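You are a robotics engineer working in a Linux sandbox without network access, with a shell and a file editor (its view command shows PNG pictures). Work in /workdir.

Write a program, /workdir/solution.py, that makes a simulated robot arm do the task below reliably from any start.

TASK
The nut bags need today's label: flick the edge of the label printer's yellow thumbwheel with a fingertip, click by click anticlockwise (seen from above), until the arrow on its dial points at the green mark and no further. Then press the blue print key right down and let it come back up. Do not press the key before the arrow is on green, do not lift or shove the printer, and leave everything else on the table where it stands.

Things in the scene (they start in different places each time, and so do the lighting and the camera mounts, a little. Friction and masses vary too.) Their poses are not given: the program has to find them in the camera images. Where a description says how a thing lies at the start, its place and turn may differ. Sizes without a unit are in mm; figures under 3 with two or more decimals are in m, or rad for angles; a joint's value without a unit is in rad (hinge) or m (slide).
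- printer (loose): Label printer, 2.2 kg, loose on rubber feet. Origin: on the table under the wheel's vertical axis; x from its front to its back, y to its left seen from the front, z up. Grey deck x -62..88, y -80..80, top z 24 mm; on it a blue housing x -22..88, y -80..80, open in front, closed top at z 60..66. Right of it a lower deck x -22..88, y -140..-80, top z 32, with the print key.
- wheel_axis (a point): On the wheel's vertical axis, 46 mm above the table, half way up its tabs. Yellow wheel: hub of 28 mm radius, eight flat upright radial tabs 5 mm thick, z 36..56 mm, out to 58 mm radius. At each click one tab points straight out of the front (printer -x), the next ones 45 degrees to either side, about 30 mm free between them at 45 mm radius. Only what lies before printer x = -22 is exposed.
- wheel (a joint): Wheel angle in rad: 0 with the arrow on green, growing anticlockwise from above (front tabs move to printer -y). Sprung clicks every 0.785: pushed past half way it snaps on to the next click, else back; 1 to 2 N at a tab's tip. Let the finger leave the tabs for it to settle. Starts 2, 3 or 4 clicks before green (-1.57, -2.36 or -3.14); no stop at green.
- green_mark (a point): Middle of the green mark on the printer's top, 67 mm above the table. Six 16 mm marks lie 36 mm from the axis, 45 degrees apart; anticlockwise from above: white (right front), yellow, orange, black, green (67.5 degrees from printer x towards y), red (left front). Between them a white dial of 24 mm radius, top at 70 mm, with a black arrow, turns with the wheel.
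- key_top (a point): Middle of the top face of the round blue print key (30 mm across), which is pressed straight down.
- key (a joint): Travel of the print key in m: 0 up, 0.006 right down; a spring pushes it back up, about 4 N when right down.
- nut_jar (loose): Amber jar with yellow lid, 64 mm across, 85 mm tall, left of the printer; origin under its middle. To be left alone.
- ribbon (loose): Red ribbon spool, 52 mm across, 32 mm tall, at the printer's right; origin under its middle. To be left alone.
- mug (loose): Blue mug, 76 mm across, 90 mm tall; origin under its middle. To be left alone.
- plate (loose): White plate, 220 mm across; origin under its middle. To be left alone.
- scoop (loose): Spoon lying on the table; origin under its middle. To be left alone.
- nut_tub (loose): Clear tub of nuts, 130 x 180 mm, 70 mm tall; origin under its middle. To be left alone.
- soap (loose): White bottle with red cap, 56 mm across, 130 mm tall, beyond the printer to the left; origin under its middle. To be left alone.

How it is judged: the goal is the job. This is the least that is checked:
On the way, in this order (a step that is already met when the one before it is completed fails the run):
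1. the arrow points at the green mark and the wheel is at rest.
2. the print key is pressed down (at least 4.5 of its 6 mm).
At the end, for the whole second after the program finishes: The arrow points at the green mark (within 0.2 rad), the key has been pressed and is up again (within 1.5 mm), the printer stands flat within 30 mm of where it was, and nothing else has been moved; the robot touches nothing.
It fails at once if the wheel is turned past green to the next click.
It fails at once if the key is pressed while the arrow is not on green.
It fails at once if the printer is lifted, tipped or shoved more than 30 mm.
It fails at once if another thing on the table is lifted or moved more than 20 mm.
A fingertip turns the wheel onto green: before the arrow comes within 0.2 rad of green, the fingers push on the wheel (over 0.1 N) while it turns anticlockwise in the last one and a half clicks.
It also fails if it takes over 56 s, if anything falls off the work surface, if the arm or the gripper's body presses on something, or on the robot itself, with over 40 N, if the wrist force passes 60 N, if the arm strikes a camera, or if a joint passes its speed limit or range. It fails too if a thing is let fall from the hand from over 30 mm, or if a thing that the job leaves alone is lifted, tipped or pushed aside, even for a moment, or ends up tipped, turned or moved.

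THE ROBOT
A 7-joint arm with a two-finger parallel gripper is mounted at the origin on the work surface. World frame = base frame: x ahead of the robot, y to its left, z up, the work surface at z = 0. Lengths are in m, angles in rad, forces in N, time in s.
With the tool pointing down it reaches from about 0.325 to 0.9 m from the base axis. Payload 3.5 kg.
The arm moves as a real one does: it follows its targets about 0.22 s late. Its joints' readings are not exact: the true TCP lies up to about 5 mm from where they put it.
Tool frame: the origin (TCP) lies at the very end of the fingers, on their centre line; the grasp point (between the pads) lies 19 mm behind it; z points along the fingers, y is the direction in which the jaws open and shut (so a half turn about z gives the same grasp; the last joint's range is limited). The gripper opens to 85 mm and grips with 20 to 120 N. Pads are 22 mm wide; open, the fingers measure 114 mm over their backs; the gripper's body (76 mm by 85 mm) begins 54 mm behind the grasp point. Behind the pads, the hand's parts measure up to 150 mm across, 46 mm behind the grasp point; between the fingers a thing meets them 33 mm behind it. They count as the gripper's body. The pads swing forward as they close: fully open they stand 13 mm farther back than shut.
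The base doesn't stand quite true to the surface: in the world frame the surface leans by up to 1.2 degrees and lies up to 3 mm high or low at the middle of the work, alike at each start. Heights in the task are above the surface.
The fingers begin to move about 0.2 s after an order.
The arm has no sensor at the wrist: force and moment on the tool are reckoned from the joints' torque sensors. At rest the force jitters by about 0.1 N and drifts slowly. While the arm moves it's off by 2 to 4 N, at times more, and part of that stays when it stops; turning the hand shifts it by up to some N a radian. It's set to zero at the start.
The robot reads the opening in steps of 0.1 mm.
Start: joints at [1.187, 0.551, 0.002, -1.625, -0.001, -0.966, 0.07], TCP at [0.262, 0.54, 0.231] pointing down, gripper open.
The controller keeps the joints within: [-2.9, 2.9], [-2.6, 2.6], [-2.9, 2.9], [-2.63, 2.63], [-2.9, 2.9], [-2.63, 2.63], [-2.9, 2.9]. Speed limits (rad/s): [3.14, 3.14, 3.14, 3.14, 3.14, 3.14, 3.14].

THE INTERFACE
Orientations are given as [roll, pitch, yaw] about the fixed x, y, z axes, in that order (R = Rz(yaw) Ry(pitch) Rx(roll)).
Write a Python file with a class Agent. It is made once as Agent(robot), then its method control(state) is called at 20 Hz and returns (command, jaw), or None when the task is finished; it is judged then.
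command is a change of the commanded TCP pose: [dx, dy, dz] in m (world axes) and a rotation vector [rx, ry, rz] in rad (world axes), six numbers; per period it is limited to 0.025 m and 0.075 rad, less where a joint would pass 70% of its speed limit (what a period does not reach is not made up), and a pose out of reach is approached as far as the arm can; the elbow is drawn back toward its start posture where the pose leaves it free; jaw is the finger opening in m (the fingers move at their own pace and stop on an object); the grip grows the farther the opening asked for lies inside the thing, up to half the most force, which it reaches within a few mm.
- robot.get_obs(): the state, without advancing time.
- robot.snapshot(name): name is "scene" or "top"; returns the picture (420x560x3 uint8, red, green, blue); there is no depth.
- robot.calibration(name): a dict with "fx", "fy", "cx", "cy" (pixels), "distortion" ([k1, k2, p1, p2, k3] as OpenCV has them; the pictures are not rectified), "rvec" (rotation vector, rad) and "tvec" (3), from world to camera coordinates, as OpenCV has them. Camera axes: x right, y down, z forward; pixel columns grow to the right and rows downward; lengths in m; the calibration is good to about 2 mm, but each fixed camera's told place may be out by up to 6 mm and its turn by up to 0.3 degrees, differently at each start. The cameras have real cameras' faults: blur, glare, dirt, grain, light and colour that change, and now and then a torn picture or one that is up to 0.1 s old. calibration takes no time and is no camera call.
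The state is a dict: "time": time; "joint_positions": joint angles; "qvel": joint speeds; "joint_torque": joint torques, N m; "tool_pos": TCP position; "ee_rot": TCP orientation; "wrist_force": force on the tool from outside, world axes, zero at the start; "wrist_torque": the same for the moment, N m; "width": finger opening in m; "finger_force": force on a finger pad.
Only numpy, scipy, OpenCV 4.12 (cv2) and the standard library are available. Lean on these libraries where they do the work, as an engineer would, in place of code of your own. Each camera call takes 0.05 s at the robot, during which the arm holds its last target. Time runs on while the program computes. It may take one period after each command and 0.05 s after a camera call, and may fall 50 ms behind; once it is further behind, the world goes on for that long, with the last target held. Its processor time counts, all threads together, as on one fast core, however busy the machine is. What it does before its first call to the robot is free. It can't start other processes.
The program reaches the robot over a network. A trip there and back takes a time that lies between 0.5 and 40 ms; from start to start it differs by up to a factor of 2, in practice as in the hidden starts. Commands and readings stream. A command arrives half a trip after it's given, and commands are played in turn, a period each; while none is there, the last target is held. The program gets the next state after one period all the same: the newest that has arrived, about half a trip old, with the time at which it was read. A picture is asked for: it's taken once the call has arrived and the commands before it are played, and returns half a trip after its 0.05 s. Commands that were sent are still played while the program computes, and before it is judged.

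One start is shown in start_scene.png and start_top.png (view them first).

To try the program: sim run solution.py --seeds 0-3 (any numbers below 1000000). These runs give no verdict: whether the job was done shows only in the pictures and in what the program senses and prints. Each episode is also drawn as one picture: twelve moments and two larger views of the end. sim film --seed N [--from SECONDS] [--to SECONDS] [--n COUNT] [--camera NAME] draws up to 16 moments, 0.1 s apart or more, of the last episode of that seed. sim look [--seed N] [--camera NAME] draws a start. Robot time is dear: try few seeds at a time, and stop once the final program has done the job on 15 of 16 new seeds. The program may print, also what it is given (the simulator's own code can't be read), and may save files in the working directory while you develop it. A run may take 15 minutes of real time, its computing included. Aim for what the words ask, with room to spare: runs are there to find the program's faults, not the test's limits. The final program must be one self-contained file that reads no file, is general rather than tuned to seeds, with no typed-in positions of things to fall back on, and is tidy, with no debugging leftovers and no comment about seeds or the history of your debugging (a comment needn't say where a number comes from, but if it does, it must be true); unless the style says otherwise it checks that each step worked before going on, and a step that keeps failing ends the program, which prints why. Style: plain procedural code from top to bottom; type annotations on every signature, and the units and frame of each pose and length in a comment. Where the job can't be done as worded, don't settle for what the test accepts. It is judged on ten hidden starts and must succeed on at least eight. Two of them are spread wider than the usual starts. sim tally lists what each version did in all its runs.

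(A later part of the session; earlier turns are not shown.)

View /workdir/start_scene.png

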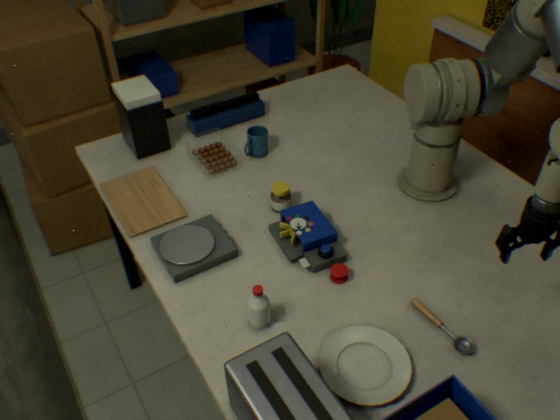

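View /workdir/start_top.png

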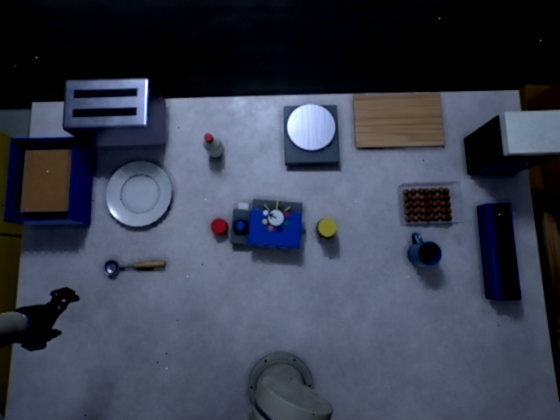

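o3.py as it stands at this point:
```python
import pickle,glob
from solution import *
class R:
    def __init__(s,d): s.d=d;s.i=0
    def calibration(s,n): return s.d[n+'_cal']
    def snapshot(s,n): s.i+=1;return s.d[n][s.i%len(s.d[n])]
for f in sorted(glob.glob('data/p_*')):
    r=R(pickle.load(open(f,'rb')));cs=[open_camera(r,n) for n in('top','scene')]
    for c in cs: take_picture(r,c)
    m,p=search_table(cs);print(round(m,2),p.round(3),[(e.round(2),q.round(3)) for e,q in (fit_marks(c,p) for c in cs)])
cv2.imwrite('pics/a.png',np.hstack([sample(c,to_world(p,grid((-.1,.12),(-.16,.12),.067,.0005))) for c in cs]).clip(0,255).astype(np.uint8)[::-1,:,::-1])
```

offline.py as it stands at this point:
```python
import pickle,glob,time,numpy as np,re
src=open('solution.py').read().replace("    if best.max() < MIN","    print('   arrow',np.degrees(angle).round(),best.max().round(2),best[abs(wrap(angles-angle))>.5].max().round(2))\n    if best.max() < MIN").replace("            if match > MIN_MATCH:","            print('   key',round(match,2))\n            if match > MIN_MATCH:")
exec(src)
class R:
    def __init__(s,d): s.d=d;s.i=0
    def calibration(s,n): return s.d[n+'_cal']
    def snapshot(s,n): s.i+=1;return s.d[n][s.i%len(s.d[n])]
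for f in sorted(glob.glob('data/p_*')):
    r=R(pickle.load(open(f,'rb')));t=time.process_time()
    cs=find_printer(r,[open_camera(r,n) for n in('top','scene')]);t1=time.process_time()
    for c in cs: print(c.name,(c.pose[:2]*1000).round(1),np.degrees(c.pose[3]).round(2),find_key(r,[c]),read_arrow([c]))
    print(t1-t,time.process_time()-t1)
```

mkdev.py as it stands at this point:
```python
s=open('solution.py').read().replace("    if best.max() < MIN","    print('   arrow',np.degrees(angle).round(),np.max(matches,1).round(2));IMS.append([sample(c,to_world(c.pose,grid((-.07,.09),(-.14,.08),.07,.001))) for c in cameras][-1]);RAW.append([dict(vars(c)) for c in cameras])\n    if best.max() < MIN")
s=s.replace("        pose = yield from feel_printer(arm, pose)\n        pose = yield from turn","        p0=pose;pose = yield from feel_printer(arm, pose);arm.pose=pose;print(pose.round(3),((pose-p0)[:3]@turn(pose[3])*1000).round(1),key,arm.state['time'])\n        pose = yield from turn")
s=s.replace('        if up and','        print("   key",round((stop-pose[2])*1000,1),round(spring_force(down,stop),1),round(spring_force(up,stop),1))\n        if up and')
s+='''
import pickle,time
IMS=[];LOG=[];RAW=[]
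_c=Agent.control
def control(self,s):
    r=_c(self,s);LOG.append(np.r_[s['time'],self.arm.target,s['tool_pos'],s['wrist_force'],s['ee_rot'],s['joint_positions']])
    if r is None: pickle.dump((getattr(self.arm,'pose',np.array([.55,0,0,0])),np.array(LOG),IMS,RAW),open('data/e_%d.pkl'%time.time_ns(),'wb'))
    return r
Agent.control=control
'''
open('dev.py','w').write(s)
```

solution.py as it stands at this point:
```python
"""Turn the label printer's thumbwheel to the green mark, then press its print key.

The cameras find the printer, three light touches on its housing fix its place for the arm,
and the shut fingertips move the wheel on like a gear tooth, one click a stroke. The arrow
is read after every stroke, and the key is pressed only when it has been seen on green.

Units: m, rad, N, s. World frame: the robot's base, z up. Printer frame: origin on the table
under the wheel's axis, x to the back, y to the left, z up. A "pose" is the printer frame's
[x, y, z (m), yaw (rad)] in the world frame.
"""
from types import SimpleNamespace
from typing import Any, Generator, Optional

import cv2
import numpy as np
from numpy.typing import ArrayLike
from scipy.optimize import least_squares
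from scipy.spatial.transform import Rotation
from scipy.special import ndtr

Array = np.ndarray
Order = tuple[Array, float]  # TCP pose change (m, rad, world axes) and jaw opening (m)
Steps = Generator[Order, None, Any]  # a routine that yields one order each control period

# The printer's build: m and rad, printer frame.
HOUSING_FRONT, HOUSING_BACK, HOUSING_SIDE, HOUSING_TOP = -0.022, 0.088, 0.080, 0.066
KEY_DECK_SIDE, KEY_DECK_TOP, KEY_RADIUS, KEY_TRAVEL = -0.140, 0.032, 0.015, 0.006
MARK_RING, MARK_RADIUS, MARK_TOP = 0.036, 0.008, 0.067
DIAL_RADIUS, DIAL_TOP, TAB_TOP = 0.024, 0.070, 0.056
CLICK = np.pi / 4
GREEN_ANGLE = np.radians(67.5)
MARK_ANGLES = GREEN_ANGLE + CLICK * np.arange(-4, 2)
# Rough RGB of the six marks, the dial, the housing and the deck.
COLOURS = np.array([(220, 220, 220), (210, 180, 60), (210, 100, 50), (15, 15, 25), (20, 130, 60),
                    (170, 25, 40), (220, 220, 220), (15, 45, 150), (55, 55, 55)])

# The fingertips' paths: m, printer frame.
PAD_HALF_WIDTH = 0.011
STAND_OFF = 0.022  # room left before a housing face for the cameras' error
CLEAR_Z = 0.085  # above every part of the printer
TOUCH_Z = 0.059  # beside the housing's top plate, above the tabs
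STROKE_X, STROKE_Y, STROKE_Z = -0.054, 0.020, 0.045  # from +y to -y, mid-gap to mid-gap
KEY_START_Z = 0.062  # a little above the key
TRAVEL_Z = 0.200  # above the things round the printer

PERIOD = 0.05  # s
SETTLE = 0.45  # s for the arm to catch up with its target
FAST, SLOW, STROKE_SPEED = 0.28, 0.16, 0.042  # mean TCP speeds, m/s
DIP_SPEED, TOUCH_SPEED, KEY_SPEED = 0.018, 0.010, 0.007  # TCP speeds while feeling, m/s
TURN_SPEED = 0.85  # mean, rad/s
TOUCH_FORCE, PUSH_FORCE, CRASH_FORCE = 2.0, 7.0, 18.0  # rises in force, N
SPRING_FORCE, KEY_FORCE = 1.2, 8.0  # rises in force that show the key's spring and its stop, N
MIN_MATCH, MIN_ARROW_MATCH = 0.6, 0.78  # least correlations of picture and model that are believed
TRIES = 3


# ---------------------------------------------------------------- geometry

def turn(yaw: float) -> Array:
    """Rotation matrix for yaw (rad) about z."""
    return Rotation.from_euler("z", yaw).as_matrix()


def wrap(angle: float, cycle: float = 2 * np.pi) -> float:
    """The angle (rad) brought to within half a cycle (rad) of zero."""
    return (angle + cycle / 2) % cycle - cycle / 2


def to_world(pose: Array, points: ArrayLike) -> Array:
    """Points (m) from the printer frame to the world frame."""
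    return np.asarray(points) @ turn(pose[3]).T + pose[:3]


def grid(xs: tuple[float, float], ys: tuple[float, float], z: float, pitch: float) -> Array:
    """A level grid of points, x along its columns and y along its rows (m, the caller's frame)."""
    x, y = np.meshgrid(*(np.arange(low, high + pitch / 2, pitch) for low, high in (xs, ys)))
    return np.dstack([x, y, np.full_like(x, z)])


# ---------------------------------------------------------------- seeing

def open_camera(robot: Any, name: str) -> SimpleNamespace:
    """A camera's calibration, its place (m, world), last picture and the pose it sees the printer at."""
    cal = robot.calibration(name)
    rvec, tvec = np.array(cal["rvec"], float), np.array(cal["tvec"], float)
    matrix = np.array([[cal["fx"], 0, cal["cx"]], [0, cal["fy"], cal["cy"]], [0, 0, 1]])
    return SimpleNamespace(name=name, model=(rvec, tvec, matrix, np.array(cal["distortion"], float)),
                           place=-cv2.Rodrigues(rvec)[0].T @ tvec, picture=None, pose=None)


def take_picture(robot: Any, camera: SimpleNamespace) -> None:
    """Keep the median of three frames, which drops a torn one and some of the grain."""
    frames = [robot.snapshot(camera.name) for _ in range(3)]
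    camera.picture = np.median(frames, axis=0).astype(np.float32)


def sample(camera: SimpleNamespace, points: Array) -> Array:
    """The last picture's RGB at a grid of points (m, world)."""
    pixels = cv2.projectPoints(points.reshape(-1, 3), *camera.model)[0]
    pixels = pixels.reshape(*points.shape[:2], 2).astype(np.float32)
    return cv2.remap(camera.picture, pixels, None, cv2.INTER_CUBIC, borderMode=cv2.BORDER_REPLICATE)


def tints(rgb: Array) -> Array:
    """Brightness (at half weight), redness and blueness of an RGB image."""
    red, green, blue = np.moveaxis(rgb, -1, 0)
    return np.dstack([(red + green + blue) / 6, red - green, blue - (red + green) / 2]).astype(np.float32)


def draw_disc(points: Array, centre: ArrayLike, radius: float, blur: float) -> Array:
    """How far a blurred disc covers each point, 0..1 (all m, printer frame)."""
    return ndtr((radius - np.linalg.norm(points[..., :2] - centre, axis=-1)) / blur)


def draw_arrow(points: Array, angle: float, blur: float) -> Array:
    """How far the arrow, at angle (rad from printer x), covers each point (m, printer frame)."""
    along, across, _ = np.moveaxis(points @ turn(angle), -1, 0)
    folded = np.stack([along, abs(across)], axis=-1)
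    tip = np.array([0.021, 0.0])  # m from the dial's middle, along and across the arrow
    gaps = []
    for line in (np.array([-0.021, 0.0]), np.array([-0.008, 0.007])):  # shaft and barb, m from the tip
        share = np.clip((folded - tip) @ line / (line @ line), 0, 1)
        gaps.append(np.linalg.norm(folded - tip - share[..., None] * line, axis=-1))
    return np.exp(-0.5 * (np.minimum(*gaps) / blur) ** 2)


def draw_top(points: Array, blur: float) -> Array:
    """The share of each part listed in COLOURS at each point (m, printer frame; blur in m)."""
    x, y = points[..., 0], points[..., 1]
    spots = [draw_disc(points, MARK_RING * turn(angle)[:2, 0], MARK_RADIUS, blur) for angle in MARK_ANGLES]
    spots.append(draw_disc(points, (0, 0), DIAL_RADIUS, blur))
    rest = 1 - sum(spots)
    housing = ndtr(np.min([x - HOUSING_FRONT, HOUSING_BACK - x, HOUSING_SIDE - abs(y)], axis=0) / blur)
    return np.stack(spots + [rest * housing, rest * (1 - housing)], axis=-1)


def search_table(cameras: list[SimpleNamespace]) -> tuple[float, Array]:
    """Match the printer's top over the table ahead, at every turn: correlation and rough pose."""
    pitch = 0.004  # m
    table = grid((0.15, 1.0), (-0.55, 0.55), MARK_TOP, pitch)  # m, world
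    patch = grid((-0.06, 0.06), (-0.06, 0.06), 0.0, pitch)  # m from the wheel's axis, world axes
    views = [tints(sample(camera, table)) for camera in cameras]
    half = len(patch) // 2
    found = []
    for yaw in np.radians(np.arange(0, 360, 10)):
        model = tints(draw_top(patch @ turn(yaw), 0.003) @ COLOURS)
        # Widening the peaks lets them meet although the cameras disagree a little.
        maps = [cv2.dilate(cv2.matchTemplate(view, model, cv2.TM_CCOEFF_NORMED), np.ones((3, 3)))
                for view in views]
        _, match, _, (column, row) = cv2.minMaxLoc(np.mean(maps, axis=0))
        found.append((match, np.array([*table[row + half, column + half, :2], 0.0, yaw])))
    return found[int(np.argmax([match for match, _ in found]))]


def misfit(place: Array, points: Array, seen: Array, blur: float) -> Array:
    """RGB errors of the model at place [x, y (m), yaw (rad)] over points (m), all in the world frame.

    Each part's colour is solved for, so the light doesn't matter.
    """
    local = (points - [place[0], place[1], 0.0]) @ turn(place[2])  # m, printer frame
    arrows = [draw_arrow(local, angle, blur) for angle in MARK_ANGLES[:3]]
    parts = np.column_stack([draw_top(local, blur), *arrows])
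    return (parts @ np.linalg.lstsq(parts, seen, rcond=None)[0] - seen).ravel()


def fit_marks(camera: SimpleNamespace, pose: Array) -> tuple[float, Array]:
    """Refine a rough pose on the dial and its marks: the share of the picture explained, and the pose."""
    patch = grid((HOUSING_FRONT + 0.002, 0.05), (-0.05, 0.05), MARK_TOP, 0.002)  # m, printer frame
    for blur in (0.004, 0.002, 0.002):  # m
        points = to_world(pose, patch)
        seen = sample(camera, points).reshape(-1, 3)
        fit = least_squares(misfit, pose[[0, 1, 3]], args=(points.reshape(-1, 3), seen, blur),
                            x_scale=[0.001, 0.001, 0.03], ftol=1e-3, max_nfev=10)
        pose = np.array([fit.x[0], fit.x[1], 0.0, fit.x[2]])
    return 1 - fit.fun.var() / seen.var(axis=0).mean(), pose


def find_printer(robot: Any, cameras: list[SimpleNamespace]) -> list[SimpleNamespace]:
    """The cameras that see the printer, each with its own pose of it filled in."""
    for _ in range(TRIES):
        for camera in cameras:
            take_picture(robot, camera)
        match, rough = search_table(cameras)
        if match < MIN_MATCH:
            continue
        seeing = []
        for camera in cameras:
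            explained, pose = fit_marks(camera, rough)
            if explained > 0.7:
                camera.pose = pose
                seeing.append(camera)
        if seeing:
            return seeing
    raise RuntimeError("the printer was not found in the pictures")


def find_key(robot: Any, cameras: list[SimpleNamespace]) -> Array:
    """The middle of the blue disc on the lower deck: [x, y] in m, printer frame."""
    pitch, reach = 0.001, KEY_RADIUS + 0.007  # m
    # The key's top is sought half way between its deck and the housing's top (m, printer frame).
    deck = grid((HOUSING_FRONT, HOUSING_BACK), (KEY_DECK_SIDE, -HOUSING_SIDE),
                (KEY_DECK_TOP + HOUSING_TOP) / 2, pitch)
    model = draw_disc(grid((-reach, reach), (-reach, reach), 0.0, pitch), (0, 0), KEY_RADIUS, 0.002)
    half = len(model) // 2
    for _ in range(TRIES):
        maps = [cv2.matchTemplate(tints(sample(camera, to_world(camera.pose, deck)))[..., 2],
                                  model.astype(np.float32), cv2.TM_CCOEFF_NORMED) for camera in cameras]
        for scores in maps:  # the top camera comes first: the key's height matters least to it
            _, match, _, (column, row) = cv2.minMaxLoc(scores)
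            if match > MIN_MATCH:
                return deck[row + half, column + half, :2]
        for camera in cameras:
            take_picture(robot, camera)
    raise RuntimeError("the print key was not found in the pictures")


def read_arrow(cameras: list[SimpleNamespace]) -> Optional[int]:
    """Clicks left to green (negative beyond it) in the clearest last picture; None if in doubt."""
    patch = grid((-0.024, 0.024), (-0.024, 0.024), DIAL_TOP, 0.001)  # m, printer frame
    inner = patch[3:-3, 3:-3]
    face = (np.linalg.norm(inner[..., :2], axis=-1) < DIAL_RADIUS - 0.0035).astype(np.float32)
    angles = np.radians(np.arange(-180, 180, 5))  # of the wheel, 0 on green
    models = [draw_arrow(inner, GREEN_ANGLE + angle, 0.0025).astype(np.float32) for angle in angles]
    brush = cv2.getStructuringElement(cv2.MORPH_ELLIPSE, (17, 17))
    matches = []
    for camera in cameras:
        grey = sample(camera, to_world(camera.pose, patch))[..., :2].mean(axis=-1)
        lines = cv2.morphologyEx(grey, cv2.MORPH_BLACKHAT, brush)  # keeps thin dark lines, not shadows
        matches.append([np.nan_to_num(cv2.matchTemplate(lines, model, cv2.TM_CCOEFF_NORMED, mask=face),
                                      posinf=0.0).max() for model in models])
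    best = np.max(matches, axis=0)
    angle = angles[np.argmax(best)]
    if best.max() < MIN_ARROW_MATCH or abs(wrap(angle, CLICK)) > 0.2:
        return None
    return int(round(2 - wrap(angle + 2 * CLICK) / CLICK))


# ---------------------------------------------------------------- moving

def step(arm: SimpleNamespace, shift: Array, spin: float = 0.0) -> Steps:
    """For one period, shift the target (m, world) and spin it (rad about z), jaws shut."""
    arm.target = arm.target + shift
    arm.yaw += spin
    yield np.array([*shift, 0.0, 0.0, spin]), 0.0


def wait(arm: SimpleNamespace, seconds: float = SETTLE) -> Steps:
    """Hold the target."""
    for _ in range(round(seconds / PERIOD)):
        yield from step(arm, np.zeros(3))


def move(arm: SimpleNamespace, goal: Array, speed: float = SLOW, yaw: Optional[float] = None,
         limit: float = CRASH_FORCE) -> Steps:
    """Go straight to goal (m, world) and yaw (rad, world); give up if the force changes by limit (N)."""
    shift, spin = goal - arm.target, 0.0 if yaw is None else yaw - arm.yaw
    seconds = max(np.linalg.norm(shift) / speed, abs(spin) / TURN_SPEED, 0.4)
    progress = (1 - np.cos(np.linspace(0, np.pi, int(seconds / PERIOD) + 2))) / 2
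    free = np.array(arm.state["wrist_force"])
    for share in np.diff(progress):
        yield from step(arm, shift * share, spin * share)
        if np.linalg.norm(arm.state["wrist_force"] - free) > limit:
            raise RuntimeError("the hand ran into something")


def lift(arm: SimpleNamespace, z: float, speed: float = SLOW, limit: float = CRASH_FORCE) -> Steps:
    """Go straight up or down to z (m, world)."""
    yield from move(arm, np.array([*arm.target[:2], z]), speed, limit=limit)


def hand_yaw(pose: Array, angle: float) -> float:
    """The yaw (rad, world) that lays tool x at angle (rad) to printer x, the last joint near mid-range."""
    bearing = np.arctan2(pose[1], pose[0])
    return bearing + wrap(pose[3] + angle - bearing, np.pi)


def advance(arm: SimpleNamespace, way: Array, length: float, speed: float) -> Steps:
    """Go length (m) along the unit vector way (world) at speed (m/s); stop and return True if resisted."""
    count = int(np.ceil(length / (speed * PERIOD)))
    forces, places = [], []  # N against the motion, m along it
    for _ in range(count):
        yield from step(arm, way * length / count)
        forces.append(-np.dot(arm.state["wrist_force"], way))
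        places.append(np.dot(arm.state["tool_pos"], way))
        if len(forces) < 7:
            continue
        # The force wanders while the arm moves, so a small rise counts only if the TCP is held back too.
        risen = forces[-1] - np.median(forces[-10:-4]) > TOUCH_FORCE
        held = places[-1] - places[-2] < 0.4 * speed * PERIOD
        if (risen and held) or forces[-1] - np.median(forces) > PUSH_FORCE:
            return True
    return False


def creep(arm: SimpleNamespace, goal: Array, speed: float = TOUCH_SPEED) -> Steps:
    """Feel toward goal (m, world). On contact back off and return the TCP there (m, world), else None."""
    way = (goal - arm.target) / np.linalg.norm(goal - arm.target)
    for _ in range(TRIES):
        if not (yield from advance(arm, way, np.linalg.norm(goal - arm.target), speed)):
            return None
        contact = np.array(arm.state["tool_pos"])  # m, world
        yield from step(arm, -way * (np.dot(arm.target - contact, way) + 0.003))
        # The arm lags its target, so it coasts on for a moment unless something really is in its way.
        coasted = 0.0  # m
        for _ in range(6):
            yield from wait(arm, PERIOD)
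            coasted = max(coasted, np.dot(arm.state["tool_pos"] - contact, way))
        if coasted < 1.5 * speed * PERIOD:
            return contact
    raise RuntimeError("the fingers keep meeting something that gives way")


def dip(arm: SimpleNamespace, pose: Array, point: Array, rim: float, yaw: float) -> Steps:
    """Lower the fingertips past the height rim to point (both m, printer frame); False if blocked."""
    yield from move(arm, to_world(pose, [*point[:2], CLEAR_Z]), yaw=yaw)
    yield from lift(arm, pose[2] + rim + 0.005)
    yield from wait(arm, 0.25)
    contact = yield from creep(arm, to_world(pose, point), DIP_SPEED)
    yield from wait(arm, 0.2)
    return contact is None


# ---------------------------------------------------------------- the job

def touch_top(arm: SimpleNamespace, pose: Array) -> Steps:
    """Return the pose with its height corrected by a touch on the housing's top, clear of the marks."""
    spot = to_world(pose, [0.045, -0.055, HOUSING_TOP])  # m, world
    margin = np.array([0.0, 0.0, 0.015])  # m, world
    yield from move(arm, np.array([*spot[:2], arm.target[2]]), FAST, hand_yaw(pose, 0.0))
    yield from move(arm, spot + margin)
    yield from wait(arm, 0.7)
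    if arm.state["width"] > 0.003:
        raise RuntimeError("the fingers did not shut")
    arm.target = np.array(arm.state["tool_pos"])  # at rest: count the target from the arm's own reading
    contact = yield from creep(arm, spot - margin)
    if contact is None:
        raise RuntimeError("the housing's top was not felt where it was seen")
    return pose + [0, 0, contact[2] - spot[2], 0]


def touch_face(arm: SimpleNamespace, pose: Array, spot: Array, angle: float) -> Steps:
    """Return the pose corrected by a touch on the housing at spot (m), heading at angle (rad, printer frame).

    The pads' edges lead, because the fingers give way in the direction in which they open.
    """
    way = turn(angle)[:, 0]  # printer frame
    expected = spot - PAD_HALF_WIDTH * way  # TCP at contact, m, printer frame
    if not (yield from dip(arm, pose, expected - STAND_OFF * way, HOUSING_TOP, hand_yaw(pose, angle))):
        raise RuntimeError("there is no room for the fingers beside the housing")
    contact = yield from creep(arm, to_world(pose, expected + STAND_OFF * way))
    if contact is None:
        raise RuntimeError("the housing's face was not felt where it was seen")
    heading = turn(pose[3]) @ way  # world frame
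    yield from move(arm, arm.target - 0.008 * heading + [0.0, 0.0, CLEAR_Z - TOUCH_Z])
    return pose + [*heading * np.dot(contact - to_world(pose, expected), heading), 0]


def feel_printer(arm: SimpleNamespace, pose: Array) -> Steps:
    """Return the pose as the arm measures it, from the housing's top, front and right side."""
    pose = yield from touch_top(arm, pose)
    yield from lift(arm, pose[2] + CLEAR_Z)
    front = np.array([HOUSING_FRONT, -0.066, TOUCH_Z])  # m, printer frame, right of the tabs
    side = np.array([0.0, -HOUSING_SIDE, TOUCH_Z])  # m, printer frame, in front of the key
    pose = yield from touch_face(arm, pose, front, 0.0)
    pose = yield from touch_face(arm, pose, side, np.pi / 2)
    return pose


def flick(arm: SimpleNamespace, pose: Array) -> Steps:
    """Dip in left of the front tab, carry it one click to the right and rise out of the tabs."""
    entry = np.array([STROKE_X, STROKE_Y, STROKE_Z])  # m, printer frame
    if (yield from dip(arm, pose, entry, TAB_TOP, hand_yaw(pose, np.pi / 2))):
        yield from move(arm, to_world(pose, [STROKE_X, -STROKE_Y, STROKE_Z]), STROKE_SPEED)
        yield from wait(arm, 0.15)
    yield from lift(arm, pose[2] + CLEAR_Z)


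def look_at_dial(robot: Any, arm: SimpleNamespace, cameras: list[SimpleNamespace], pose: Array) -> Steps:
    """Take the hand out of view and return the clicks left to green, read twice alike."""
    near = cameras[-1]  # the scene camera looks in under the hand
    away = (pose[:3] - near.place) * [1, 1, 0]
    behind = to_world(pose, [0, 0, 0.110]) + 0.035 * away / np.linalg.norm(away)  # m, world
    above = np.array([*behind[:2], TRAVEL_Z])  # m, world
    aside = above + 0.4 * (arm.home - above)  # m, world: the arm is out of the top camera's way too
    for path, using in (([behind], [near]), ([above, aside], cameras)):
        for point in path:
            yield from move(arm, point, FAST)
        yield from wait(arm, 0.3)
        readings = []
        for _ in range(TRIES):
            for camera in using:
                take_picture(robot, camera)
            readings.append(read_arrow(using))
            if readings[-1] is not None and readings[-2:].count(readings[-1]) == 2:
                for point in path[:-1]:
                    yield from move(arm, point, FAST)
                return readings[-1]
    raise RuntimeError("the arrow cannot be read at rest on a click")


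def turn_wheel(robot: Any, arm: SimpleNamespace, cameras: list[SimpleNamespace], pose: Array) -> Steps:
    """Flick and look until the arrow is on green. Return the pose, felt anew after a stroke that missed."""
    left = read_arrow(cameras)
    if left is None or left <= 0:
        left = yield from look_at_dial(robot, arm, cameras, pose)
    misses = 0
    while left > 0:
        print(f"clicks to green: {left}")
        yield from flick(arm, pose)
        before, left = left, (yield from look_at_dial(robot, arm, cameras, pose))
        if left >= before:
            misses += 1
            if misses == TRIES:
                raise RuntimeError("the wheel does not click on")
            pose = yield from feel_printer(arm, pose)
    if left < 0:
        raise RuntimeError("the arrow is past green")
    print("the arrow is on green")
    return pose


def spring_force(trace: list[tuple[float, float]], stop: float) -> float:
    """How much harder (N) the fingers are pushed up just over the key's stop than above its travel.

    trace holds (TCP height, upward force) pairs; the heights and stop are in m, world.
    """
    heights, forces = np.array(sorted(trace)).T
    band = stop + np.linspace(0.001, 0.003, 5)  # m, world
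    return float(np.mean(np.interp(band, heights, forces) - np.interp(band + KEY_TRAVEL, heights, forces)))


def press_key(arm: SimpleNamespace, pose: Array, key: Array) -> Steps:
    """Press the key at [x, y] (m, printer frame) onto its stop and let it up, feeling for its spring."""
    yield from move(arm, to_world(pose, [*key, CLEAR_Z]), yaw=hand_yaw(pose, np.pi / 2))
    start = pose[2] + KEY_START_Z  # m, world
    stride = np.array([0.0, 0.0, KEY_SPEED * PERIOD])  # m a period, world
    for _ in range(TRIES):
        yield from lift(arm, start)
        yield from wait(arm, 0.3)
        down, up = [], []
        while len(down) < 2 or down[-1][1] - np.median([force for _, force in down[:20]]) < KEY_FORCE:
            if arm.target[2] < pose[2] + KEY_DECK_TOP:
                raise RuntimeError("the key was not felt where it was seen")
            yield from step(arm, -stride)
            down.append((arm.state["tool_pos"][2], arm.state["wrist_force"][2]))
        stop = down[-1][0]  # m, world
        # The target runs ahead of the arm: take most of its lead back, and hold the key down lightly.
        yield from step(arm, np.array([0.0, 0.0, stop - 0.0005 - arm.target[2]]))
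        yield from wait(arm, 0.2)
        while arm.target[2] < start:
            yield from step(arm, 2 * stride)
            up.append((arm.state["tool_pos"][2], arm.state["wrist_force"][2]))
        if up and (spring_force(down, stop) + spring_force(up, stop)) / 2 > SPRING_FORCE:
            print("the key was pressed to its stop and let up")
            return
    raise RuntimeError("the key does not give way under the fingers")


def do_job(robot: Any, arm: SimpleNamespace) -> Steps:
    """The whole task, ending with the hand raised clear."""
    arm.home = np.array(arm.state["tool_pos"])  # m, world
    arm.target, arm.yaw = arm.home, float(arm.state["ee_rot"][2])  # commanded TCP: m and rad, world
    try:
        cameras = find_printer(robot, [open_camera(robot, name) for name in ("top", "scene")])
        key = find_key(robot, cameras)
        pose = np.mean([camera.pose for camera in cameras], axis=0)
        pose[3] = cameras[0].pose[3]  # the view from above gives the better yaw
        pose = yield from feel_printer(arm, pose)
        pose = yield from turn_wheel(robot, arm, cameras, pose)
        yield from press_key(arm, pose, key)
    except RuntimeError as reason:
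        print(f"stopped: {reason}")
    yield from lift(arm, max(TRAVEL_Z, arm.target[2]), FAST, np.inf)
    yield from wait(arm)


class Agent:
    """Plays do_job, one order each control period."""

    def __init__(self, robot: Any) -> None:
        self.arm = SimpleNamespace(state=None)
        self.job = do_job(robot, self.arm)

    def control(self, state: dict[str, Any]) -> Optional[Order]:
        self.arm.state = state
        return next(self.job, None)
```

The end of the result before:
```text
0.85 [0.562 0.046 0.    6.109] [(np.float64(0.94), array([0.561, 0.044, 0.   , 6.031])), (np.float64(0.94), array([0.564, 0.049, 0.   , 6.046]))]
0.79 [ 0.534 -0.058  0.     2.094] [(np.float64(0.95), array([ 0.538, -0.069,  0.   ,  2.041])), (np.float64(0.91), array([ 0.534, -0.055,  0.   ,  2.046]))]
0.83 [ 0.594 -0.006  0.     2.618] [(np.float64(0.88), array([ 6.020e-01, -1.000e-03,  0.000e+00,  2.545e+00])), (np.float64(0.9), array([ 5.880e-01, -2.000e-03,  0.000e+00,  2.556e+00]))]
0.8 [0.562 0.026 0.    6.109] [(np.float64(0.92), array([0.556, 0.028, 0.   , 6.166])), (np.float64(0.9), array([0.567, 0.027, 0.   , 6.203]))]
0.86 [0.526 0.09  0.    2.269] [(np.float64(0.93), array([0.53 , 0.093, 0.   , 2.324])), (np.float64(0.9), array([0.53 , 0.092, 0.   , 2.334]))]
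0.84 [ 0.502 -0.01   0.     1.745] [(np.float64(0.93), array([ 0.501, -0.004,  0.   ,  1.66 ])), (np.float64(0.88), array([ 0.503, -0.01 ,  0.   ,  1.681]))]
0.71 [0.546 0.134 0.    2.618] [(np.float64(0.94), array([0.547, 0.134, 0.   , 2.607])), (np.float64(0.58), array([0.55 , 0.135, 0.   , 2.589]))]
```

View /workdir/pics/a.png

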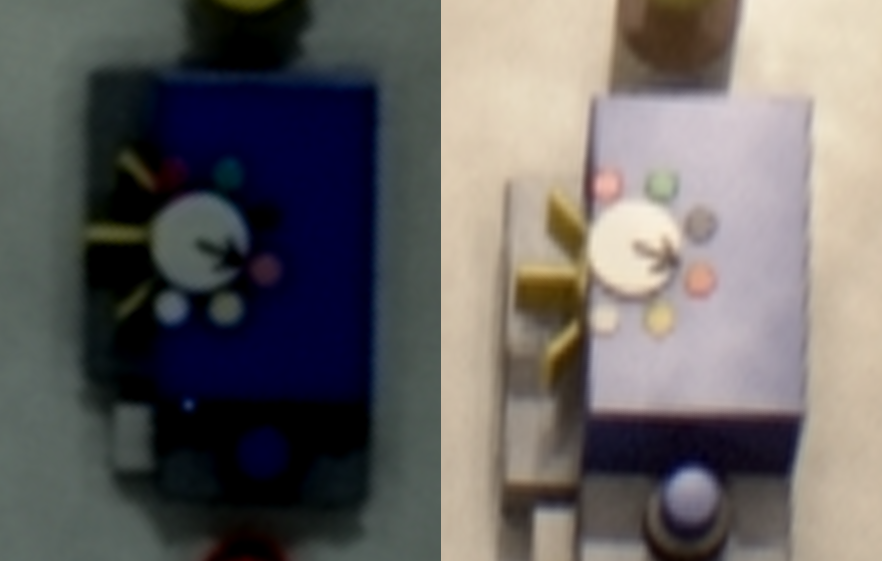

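```bash
cd /workdir; python3 - <<'E'
s=open('solution.py').read()
def rep(a,b):
    global s
    assert s.count(a)==1,a
    s=s.replace(a,b)
rep("Each part's colour is solved for, so the light doesn't matter.","Each part's colour and a slope of the light across them are solved for.")
rep("[draw_top(local, blur), *arrows]","[draw_top(local, blur), *arrows, local[:, :2]]")
rep('''            explained, pose = fit_marks(camera, rough)
            if explained > 0.7:
                camera.pose = pose
                seeing.append(camera)
''','''            explained, camera.pose = fit_marks(camera, rough)
            drift = camera.pose - rough  # m and rad, world
            if explained > 0.45 and np.linalg.norm(drift[:2]) < 0.02 and abs(drift[3]) < 0.2:
                seeing.append(camera)
''')
rep("MIN_ARROW_MATCH = 0.6,","MIN_ARROW_MATCH = 0.55,")
rep("(([behind], [near]), ([above, aside], cameras))","(([behind], [near]), ([], cameras[:1]), ([above, aside], cameras))")
rep('''            if readings[-1] is not None and''','''            if readings == [None, None]:
                break
            if readings[-1] is not None and''')
open('solution.py','w').write(s)
E
python3 o3.py | sed 's/np.float64//g;s/array//g'; python3 offline.py | grep -v '^[0-9]' | tail -12; python3 mkdev.py
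# exercise the move-aside fallback once
sed 's/(\[behind\], \[near\]), (\[\], cameras\[:1\]), (\[above, aside\], cameras))/([above, aside], cameras[:1]),)/' dev.py > dev2.py; sim run dev2.py --seeds 9; sim run dev.py --seeds 8
```

```text
0.85 [0.562 0.046 0.    6.109] [((0.95), ([0.561, 0.044, 0.   , 6.032])), ((0.94), ([0.564, 0.049, 0.   , 6.05 ]))]
0.79 [ 0.534 -0.058  0.     2.094] [((0.96), ([ 0.538, -0.069,  0.   ,  2.044])), ((0.92), ([ 0.534, -0.055,  0.   ,  2.046]))]
0.83 [ 0.594 -0.006  0.     2.618] [((0.94), ([ 6.020e-01, -2.000e-03,  0.000e+00,  2.546e+00])), ((0.91), ([ 5.880e-01, -2.000e-03,  0.000e+00,  2.555e+00]))]
0.8 [0.562 0.026 0.    6.109] [((0.93), ([0.556, 0.028, 0.   , 6.167])), ((0.91), ([0.567, 0.027, 0.   , 6.206]))]
0.86 [0.526 0.09  0.    2.269] [((0.95), ([0.53 , 0.093, 0.   , 2.325])), ((0.91), ([0.531, 0.092, 0.   , 2.334]))]
0.84 [ 0.502 -0.01   0.     1.745] [((0.95), ([ 0.501, -0.004,  0.   ,  1.662])), ((0.89), ([ 0.503, -0.01 ,  0.   ,  1.681]))]
0.71 [0.546 0.134 0.    2.618] [((0.95), ([0.547, 0.134, 0.   , 2.607])), ((0.66), ([0.55 , 0.135, 0.   , 2.581]))]
   key 0.95
   arrow -180.0 0.9 0.7
top [501.2  -3.8] 95.22 [ 0.034 -0.11 ] 4
   key 0.9
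   arrow -180.0 0.93 0.73
scene [502.9  -9.7] 96.3 [ 0.033 -0.11 ] 4
   key 0.92
   arrow -95.0 0.92 0.72
top [547.  134.4] 149.38 [ 0.033 -0.11 ] 2
   key 0.63
   arrow -90.0 0.93 0.7
scene [550.  135.2] 147.9 [ 0.033 -0.102] 2
seed 9: ran (44.23 s, 0.88 s of it while the program computed)
  peaks (forces smoothed over 0.04 s; joint_speed as a share of its limit): {'wrist_N': 15.65, 'joint_speed': 0.32}
  printed:
    [ 0.583 -0.135  0.     2.709] [-3.3  8.6  0.2] [ 0.032 -0.11 ] 20.5583
       arrow -90.0 [0.89 0.92]
    clicks to green: 2
       arrow -45.0 [0.89]
       arrow -45.0 [0.89]
    clicks to green: 1
       arrow 0.0 [0.9]
       arrow 5.0 [0.89]
    the arrow is on green
       key 47.6 3.3 4.3
    the key was pressed to its stop and let up
seed 9 drawn, picture: /workdir/pics/film_22_9.png
1 run
seed 8: ran (37.74 s, 1.07 s of it while the program computed)
  peaks (forces smoothed over 0.04 s; joint_speed as a share of its limit): {'wrist_N': 16.0, 'joint_speed': 0.32}
  printed:
    [5.490e-01 1.370e-01 1.000e-03 2.607e+00] [ 0.7 -1.8  1.2] [ 0.033 -0.11 ] 19.2333
       arrow -90.0 [0.92 0.93]
    clicks to green: 2
       arrow -45.0 [0.93]
       arrow -40.0 [0.93]
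    clicks to green: 1
       arrow 0.0 [0.89]
       arrow 5.0 [0.9]
    the arrow is on green
       key 47.7 3.5 3.6
    the key was pressed to its stop and let up
seed 8 drawn, picture: /workdir/pics/film_23_8.png
1 run
```

```bash
cd /workdir; md5sum solution.py; sim run solution.py --seeds 100-103
```

```text
62249d41b4ac158c2447626a1f77d798  solution.py
seed 100: ran (38.86 s, 0.84 s of it while the program computed)
  peaks (forces smoothed over 0.04 s; joint_speed as a share of its limit): {'wrist_N': 17.02, 'joint_speed': 0.32}
  printed:
    clicks to green: 2
    clicks to green: 1
    the arrow is on green
    the key was pressed to its stop and let up
seed 101: ran (48.35 s, 1.32 s of it while the program computed)
  peaks (forces smoothed over 0.04 s; joint_speed as a share of its limit): {'wrist_N': 17.46, 'joint_speed': 0.34}
  printed:
    clicks to green: 4
    clicks to green: 3
    clicks to green: 2
    clicks to green: 1
    the arrow is on green
    the key was pressed to its stop and let up
seed 102: ran (36.87 s, 0.92 s of it while the program computed)
  peaks (forces smoothed over 0.04 s; joint_speed as a share of its limit): {'wrist_N': 16.72, 'joint_speed': 0.32}
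  printed:
    clicks to green: 2
    clicks to green: 1
    the arrow is on green
    the key was pressed to its stop and let up
seed 103: ran (37.93 s, 0.85 s of it while the program computed)
  peaks (forces smoothed over 0.04 s; joint_speed as a share of its limit): {'wrist_N': 14.89, 'joint_speed': 0.33}
  printed:
    clicks to green: 2
    clicks to green: 1
    the arrow is on green
    the key was pressed to its stop and let up
seed 100 drawn, picture: /workdir/pics/film_27_100.png
seed 101 drawn, picture: /workdir/pics/film_27_101.png
seed 102 drawn, picture: /workdir/pics/film_27_102.png
seed 103 drawn, picture: /workdir/pics/film_27_103.png
4 run
```

```bash
cd /workdir; for s in 104-107 108-111 112-115; do sim run solution.py --seeds $s > out_$s.txt; grep -v drawn out_$s.txt | sed 's/peaks.*limit)//;s/clicks to green://;s/printed://' | tr -s ' \n' ' ' | sed 's/seed /\nseed /g'; grep -q stopped out_$s.txt && break; done; echo; sim tally
python3 - <<'E'
import cv2,glob,numpy as np
T=[];D=[]
for s in range(100,116):
    f=glob.glob(f'pics/film_*_{s}.png')
    if not f: T.append(T[0]*0);D.append(D[0]*0);continue
    im=cv2.imread(f[0]);t=cv2.resize(im[835:975,800:1000],(490,343),interpolation=cv2.INTER_CUBIC);cv2.putText(t,str(s),(3,18),0,.6,(0,255,255),2);T.append(t)
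    a,b=im[0:225,0:300],im[450:675,900:1200]
    D.append(cv2.resize(cv2.convertScaleAbs(cv2.absdiff(a,b),alpha=3)//1|0,(480,360))//4*3+cv2.resize(a,(480,360))//4)
for n,X in(('a',T),('b',D)): cv2.imwrite(f'pics/{n}.png',np.vstack([np.hstack(X[i:i+4]) for i in range(0,16,4)]))
E
```

View /workdir/pics/a.png

View /workdir/pics/b.png

```text

seed 104: ran (37.81 s, 1.05 s of it while the program computed) : {'wrist_N': 19.89, 'joint_speed': 0.29} 2 1 the arrow is on green the key was pressed to its stop and let up 
seed 105: ran (38.98 s, 1.06 s of it while the program computed) : {'wrist_N': 15.15, 'joint_speed': 0.33} 2 1 the arrow is on green the key was pressed to its stop and let up 
seed 106: ran (38.84 s, 0.98 s of it while the program computed) : {'wrist_N': 17.93, 'joint_speed': 0.33} 2 1 the arrow is on green the key was pressed to its stop and let up 
seed 107: ran (42.88 s, 0.78 s of it while the program computed) : {'wrist_N': 19.89, 'joint_speed': 0.33} 3 2 1 the arrow is on green the key was pressed to its stop and let up 4 run 
seed 108: ran (42.36 s, 1.22 s of it while the program computed) : {'wrist_N': 19.36, 'joint_speed': 0.31} 3 2 1 the arrow is on green the key was pressed to its stop and let up 
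seed 109: ran (43.83 s, 1.1 s of it while the program computed) : {'wrist_N': 19.66, 'joint_speed': 0.33} 3 2 1 the arrow is on green the key was pressed to its stop and let up 
seed 110: ran (48.43 s, 1.18 s of it while the program computed) : {'wrist_N': 21.06, 'joint_speed': 0.35} 4 3 2 1 the arrow is on green the key was pressed to its stop and let up 
seed 111: ran (48.3 s, 0.88 s of it while the program computed) : {'wrist_N': 19.1, 'joint_speed': 0.34} 4 3 2 1 the arrow is on green the key was pressed to its stop and let up 4 run 
seed 112: ran (47.75 s, 1.38 s of it while the program computed) : {'wrist_N': 17.34, 'joint_speed': 0.32} 4 3 2 1 the arrow is on green the key was pressed to its stop and let up 
seed 113: ran (42.79 s, 0.81 s of it while the program computed) : {'wrist_N': 19.24, 'joint_speed': 0.33} 3 2 1 the arrow is on green the key was pressed to its stop and let up 
seed 114: ran (42.58 s, 1.08 s of it while the program computed) : {'wrist_N': 23.9, 'joint_speed': 0.34} 3 2 1 the arrow is on green the key was pressed to its stop and let up 
seed 115: ran (43.23 s, 1.17 s of it while the program computed) : {'wrist_N': 17.2, 'joint_speed': 0.34} 3 2 1 the arrow is on green the key was pressed to its stop and let up 4 run 
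version 1, probe.py: 7 runs, on seeds 0-5,8; peak wrist force 0 N, highest fall 0 mm, largest shift of a thing to be left alone 0 mm
version 2, exp1.py: 2 runs, on seeds 0-1; peak wrist force 15 N, highest fall 0 mm, largest shift of a thing to be left alone 0 mm
version 3, exp2.py: 1 runs, on seeds 1; peak wrist force 60 N, highest fall 0 mm, largest shift of a thing to be left alone 5 mm
version 4, dev.py: 2 runs, on seeds 1-2; peak wrist force 24 N, highest fall 0 mm, largest shift of a thing to be left alone 0 mm
version 5, dev.py: 4 runs, on seeds 3-6; peak wrist force 23 N, highest fall 0 mm, largest shift of a thing to be left alone 0 mm
version 6, dev2.py: 1 runs, on seeds 4; peak wrist force 23 N, highest fall 0 mm, largest shift of a thing to be left alone 0 mm
version 7, dev.py: 4 runs, on seeds 4,7-9; peak wrist force 20 N, highest fall 0 mm, largest shift of a thing to be left alone 0 mm
version 8, dev2.py: 1 runs, on seeds 9; peak wrist force 16 N, highest fall 0 mm, largest shift of a thing to be left alone 0 mm
version 9, dev.py: 1 runs, on seeds 8; peak wrist force 16 N, highest fall 0 mm, largest shift of a thing to be left alone 0 mm
version 10, solution.py as it stands: 16 runs, on seeds 100-115; peak wrist force 24 N, highest fall 0 mm, largest shift of a thing to be left alone 0 mm
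```

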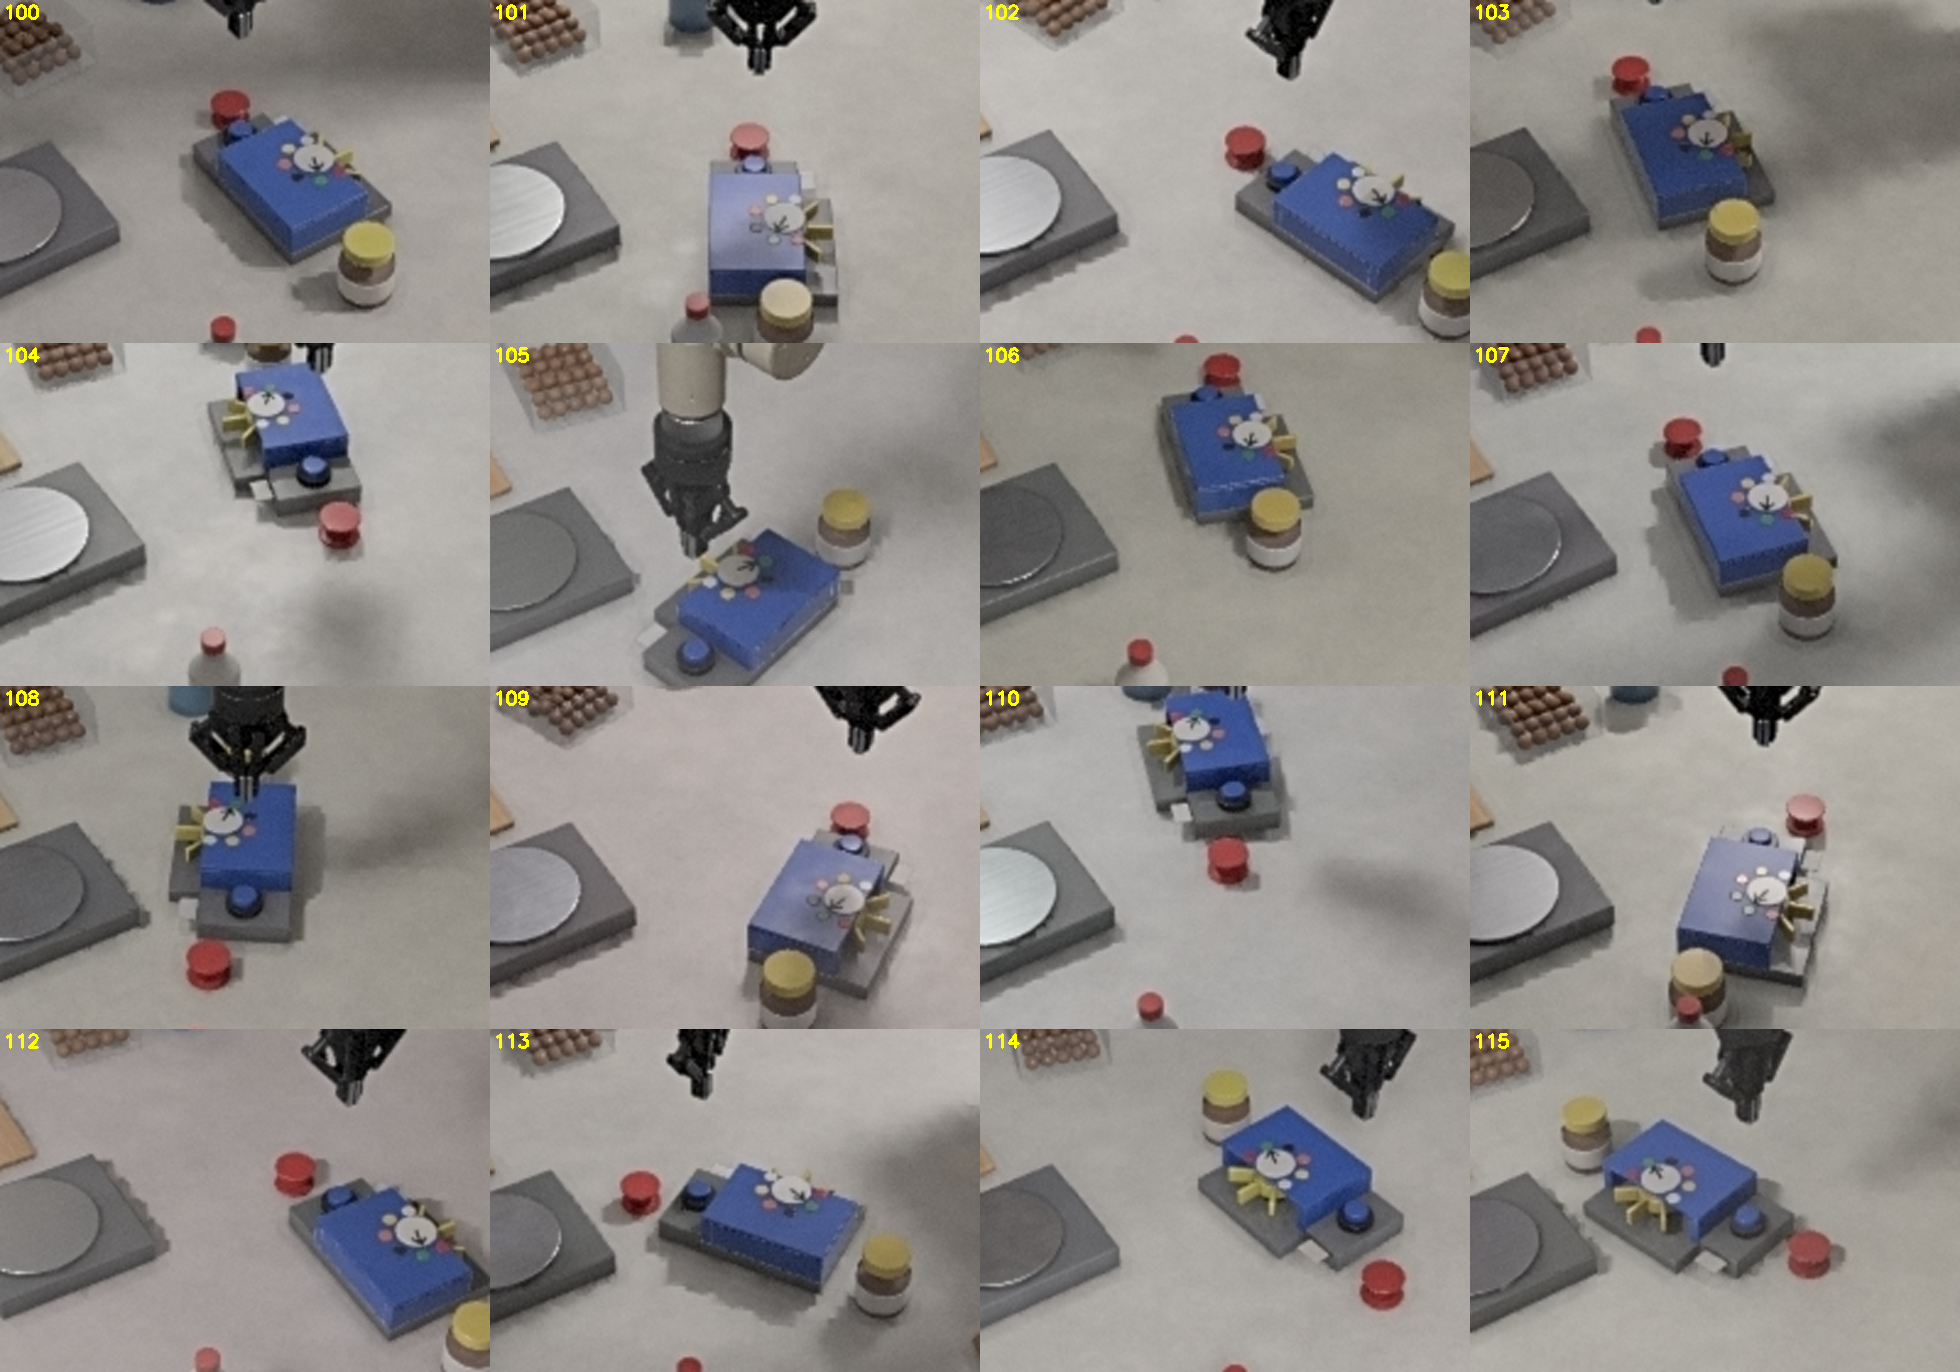

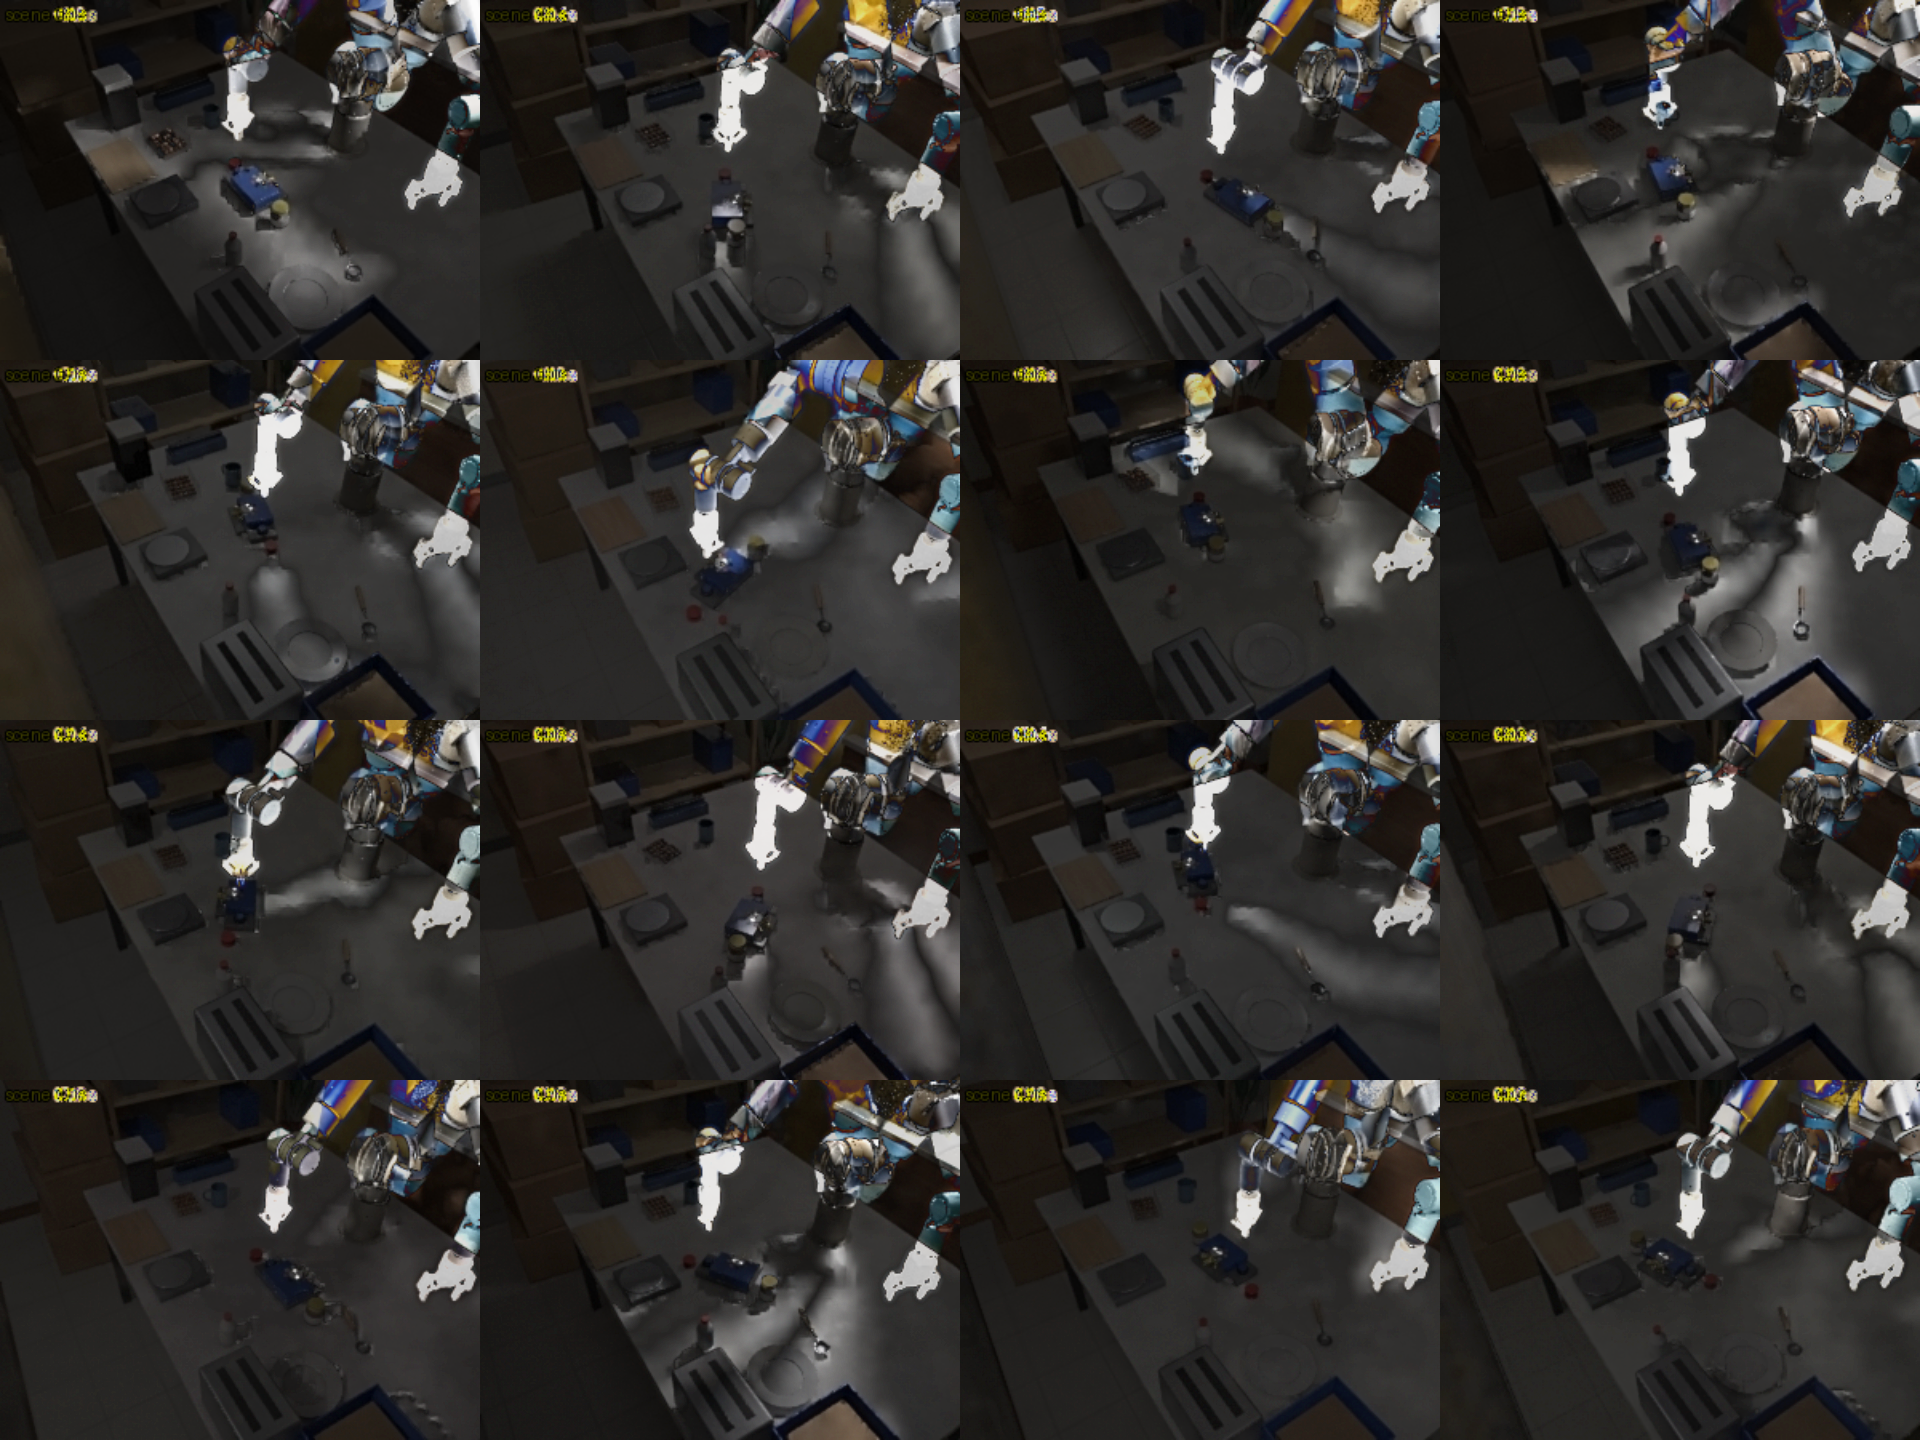

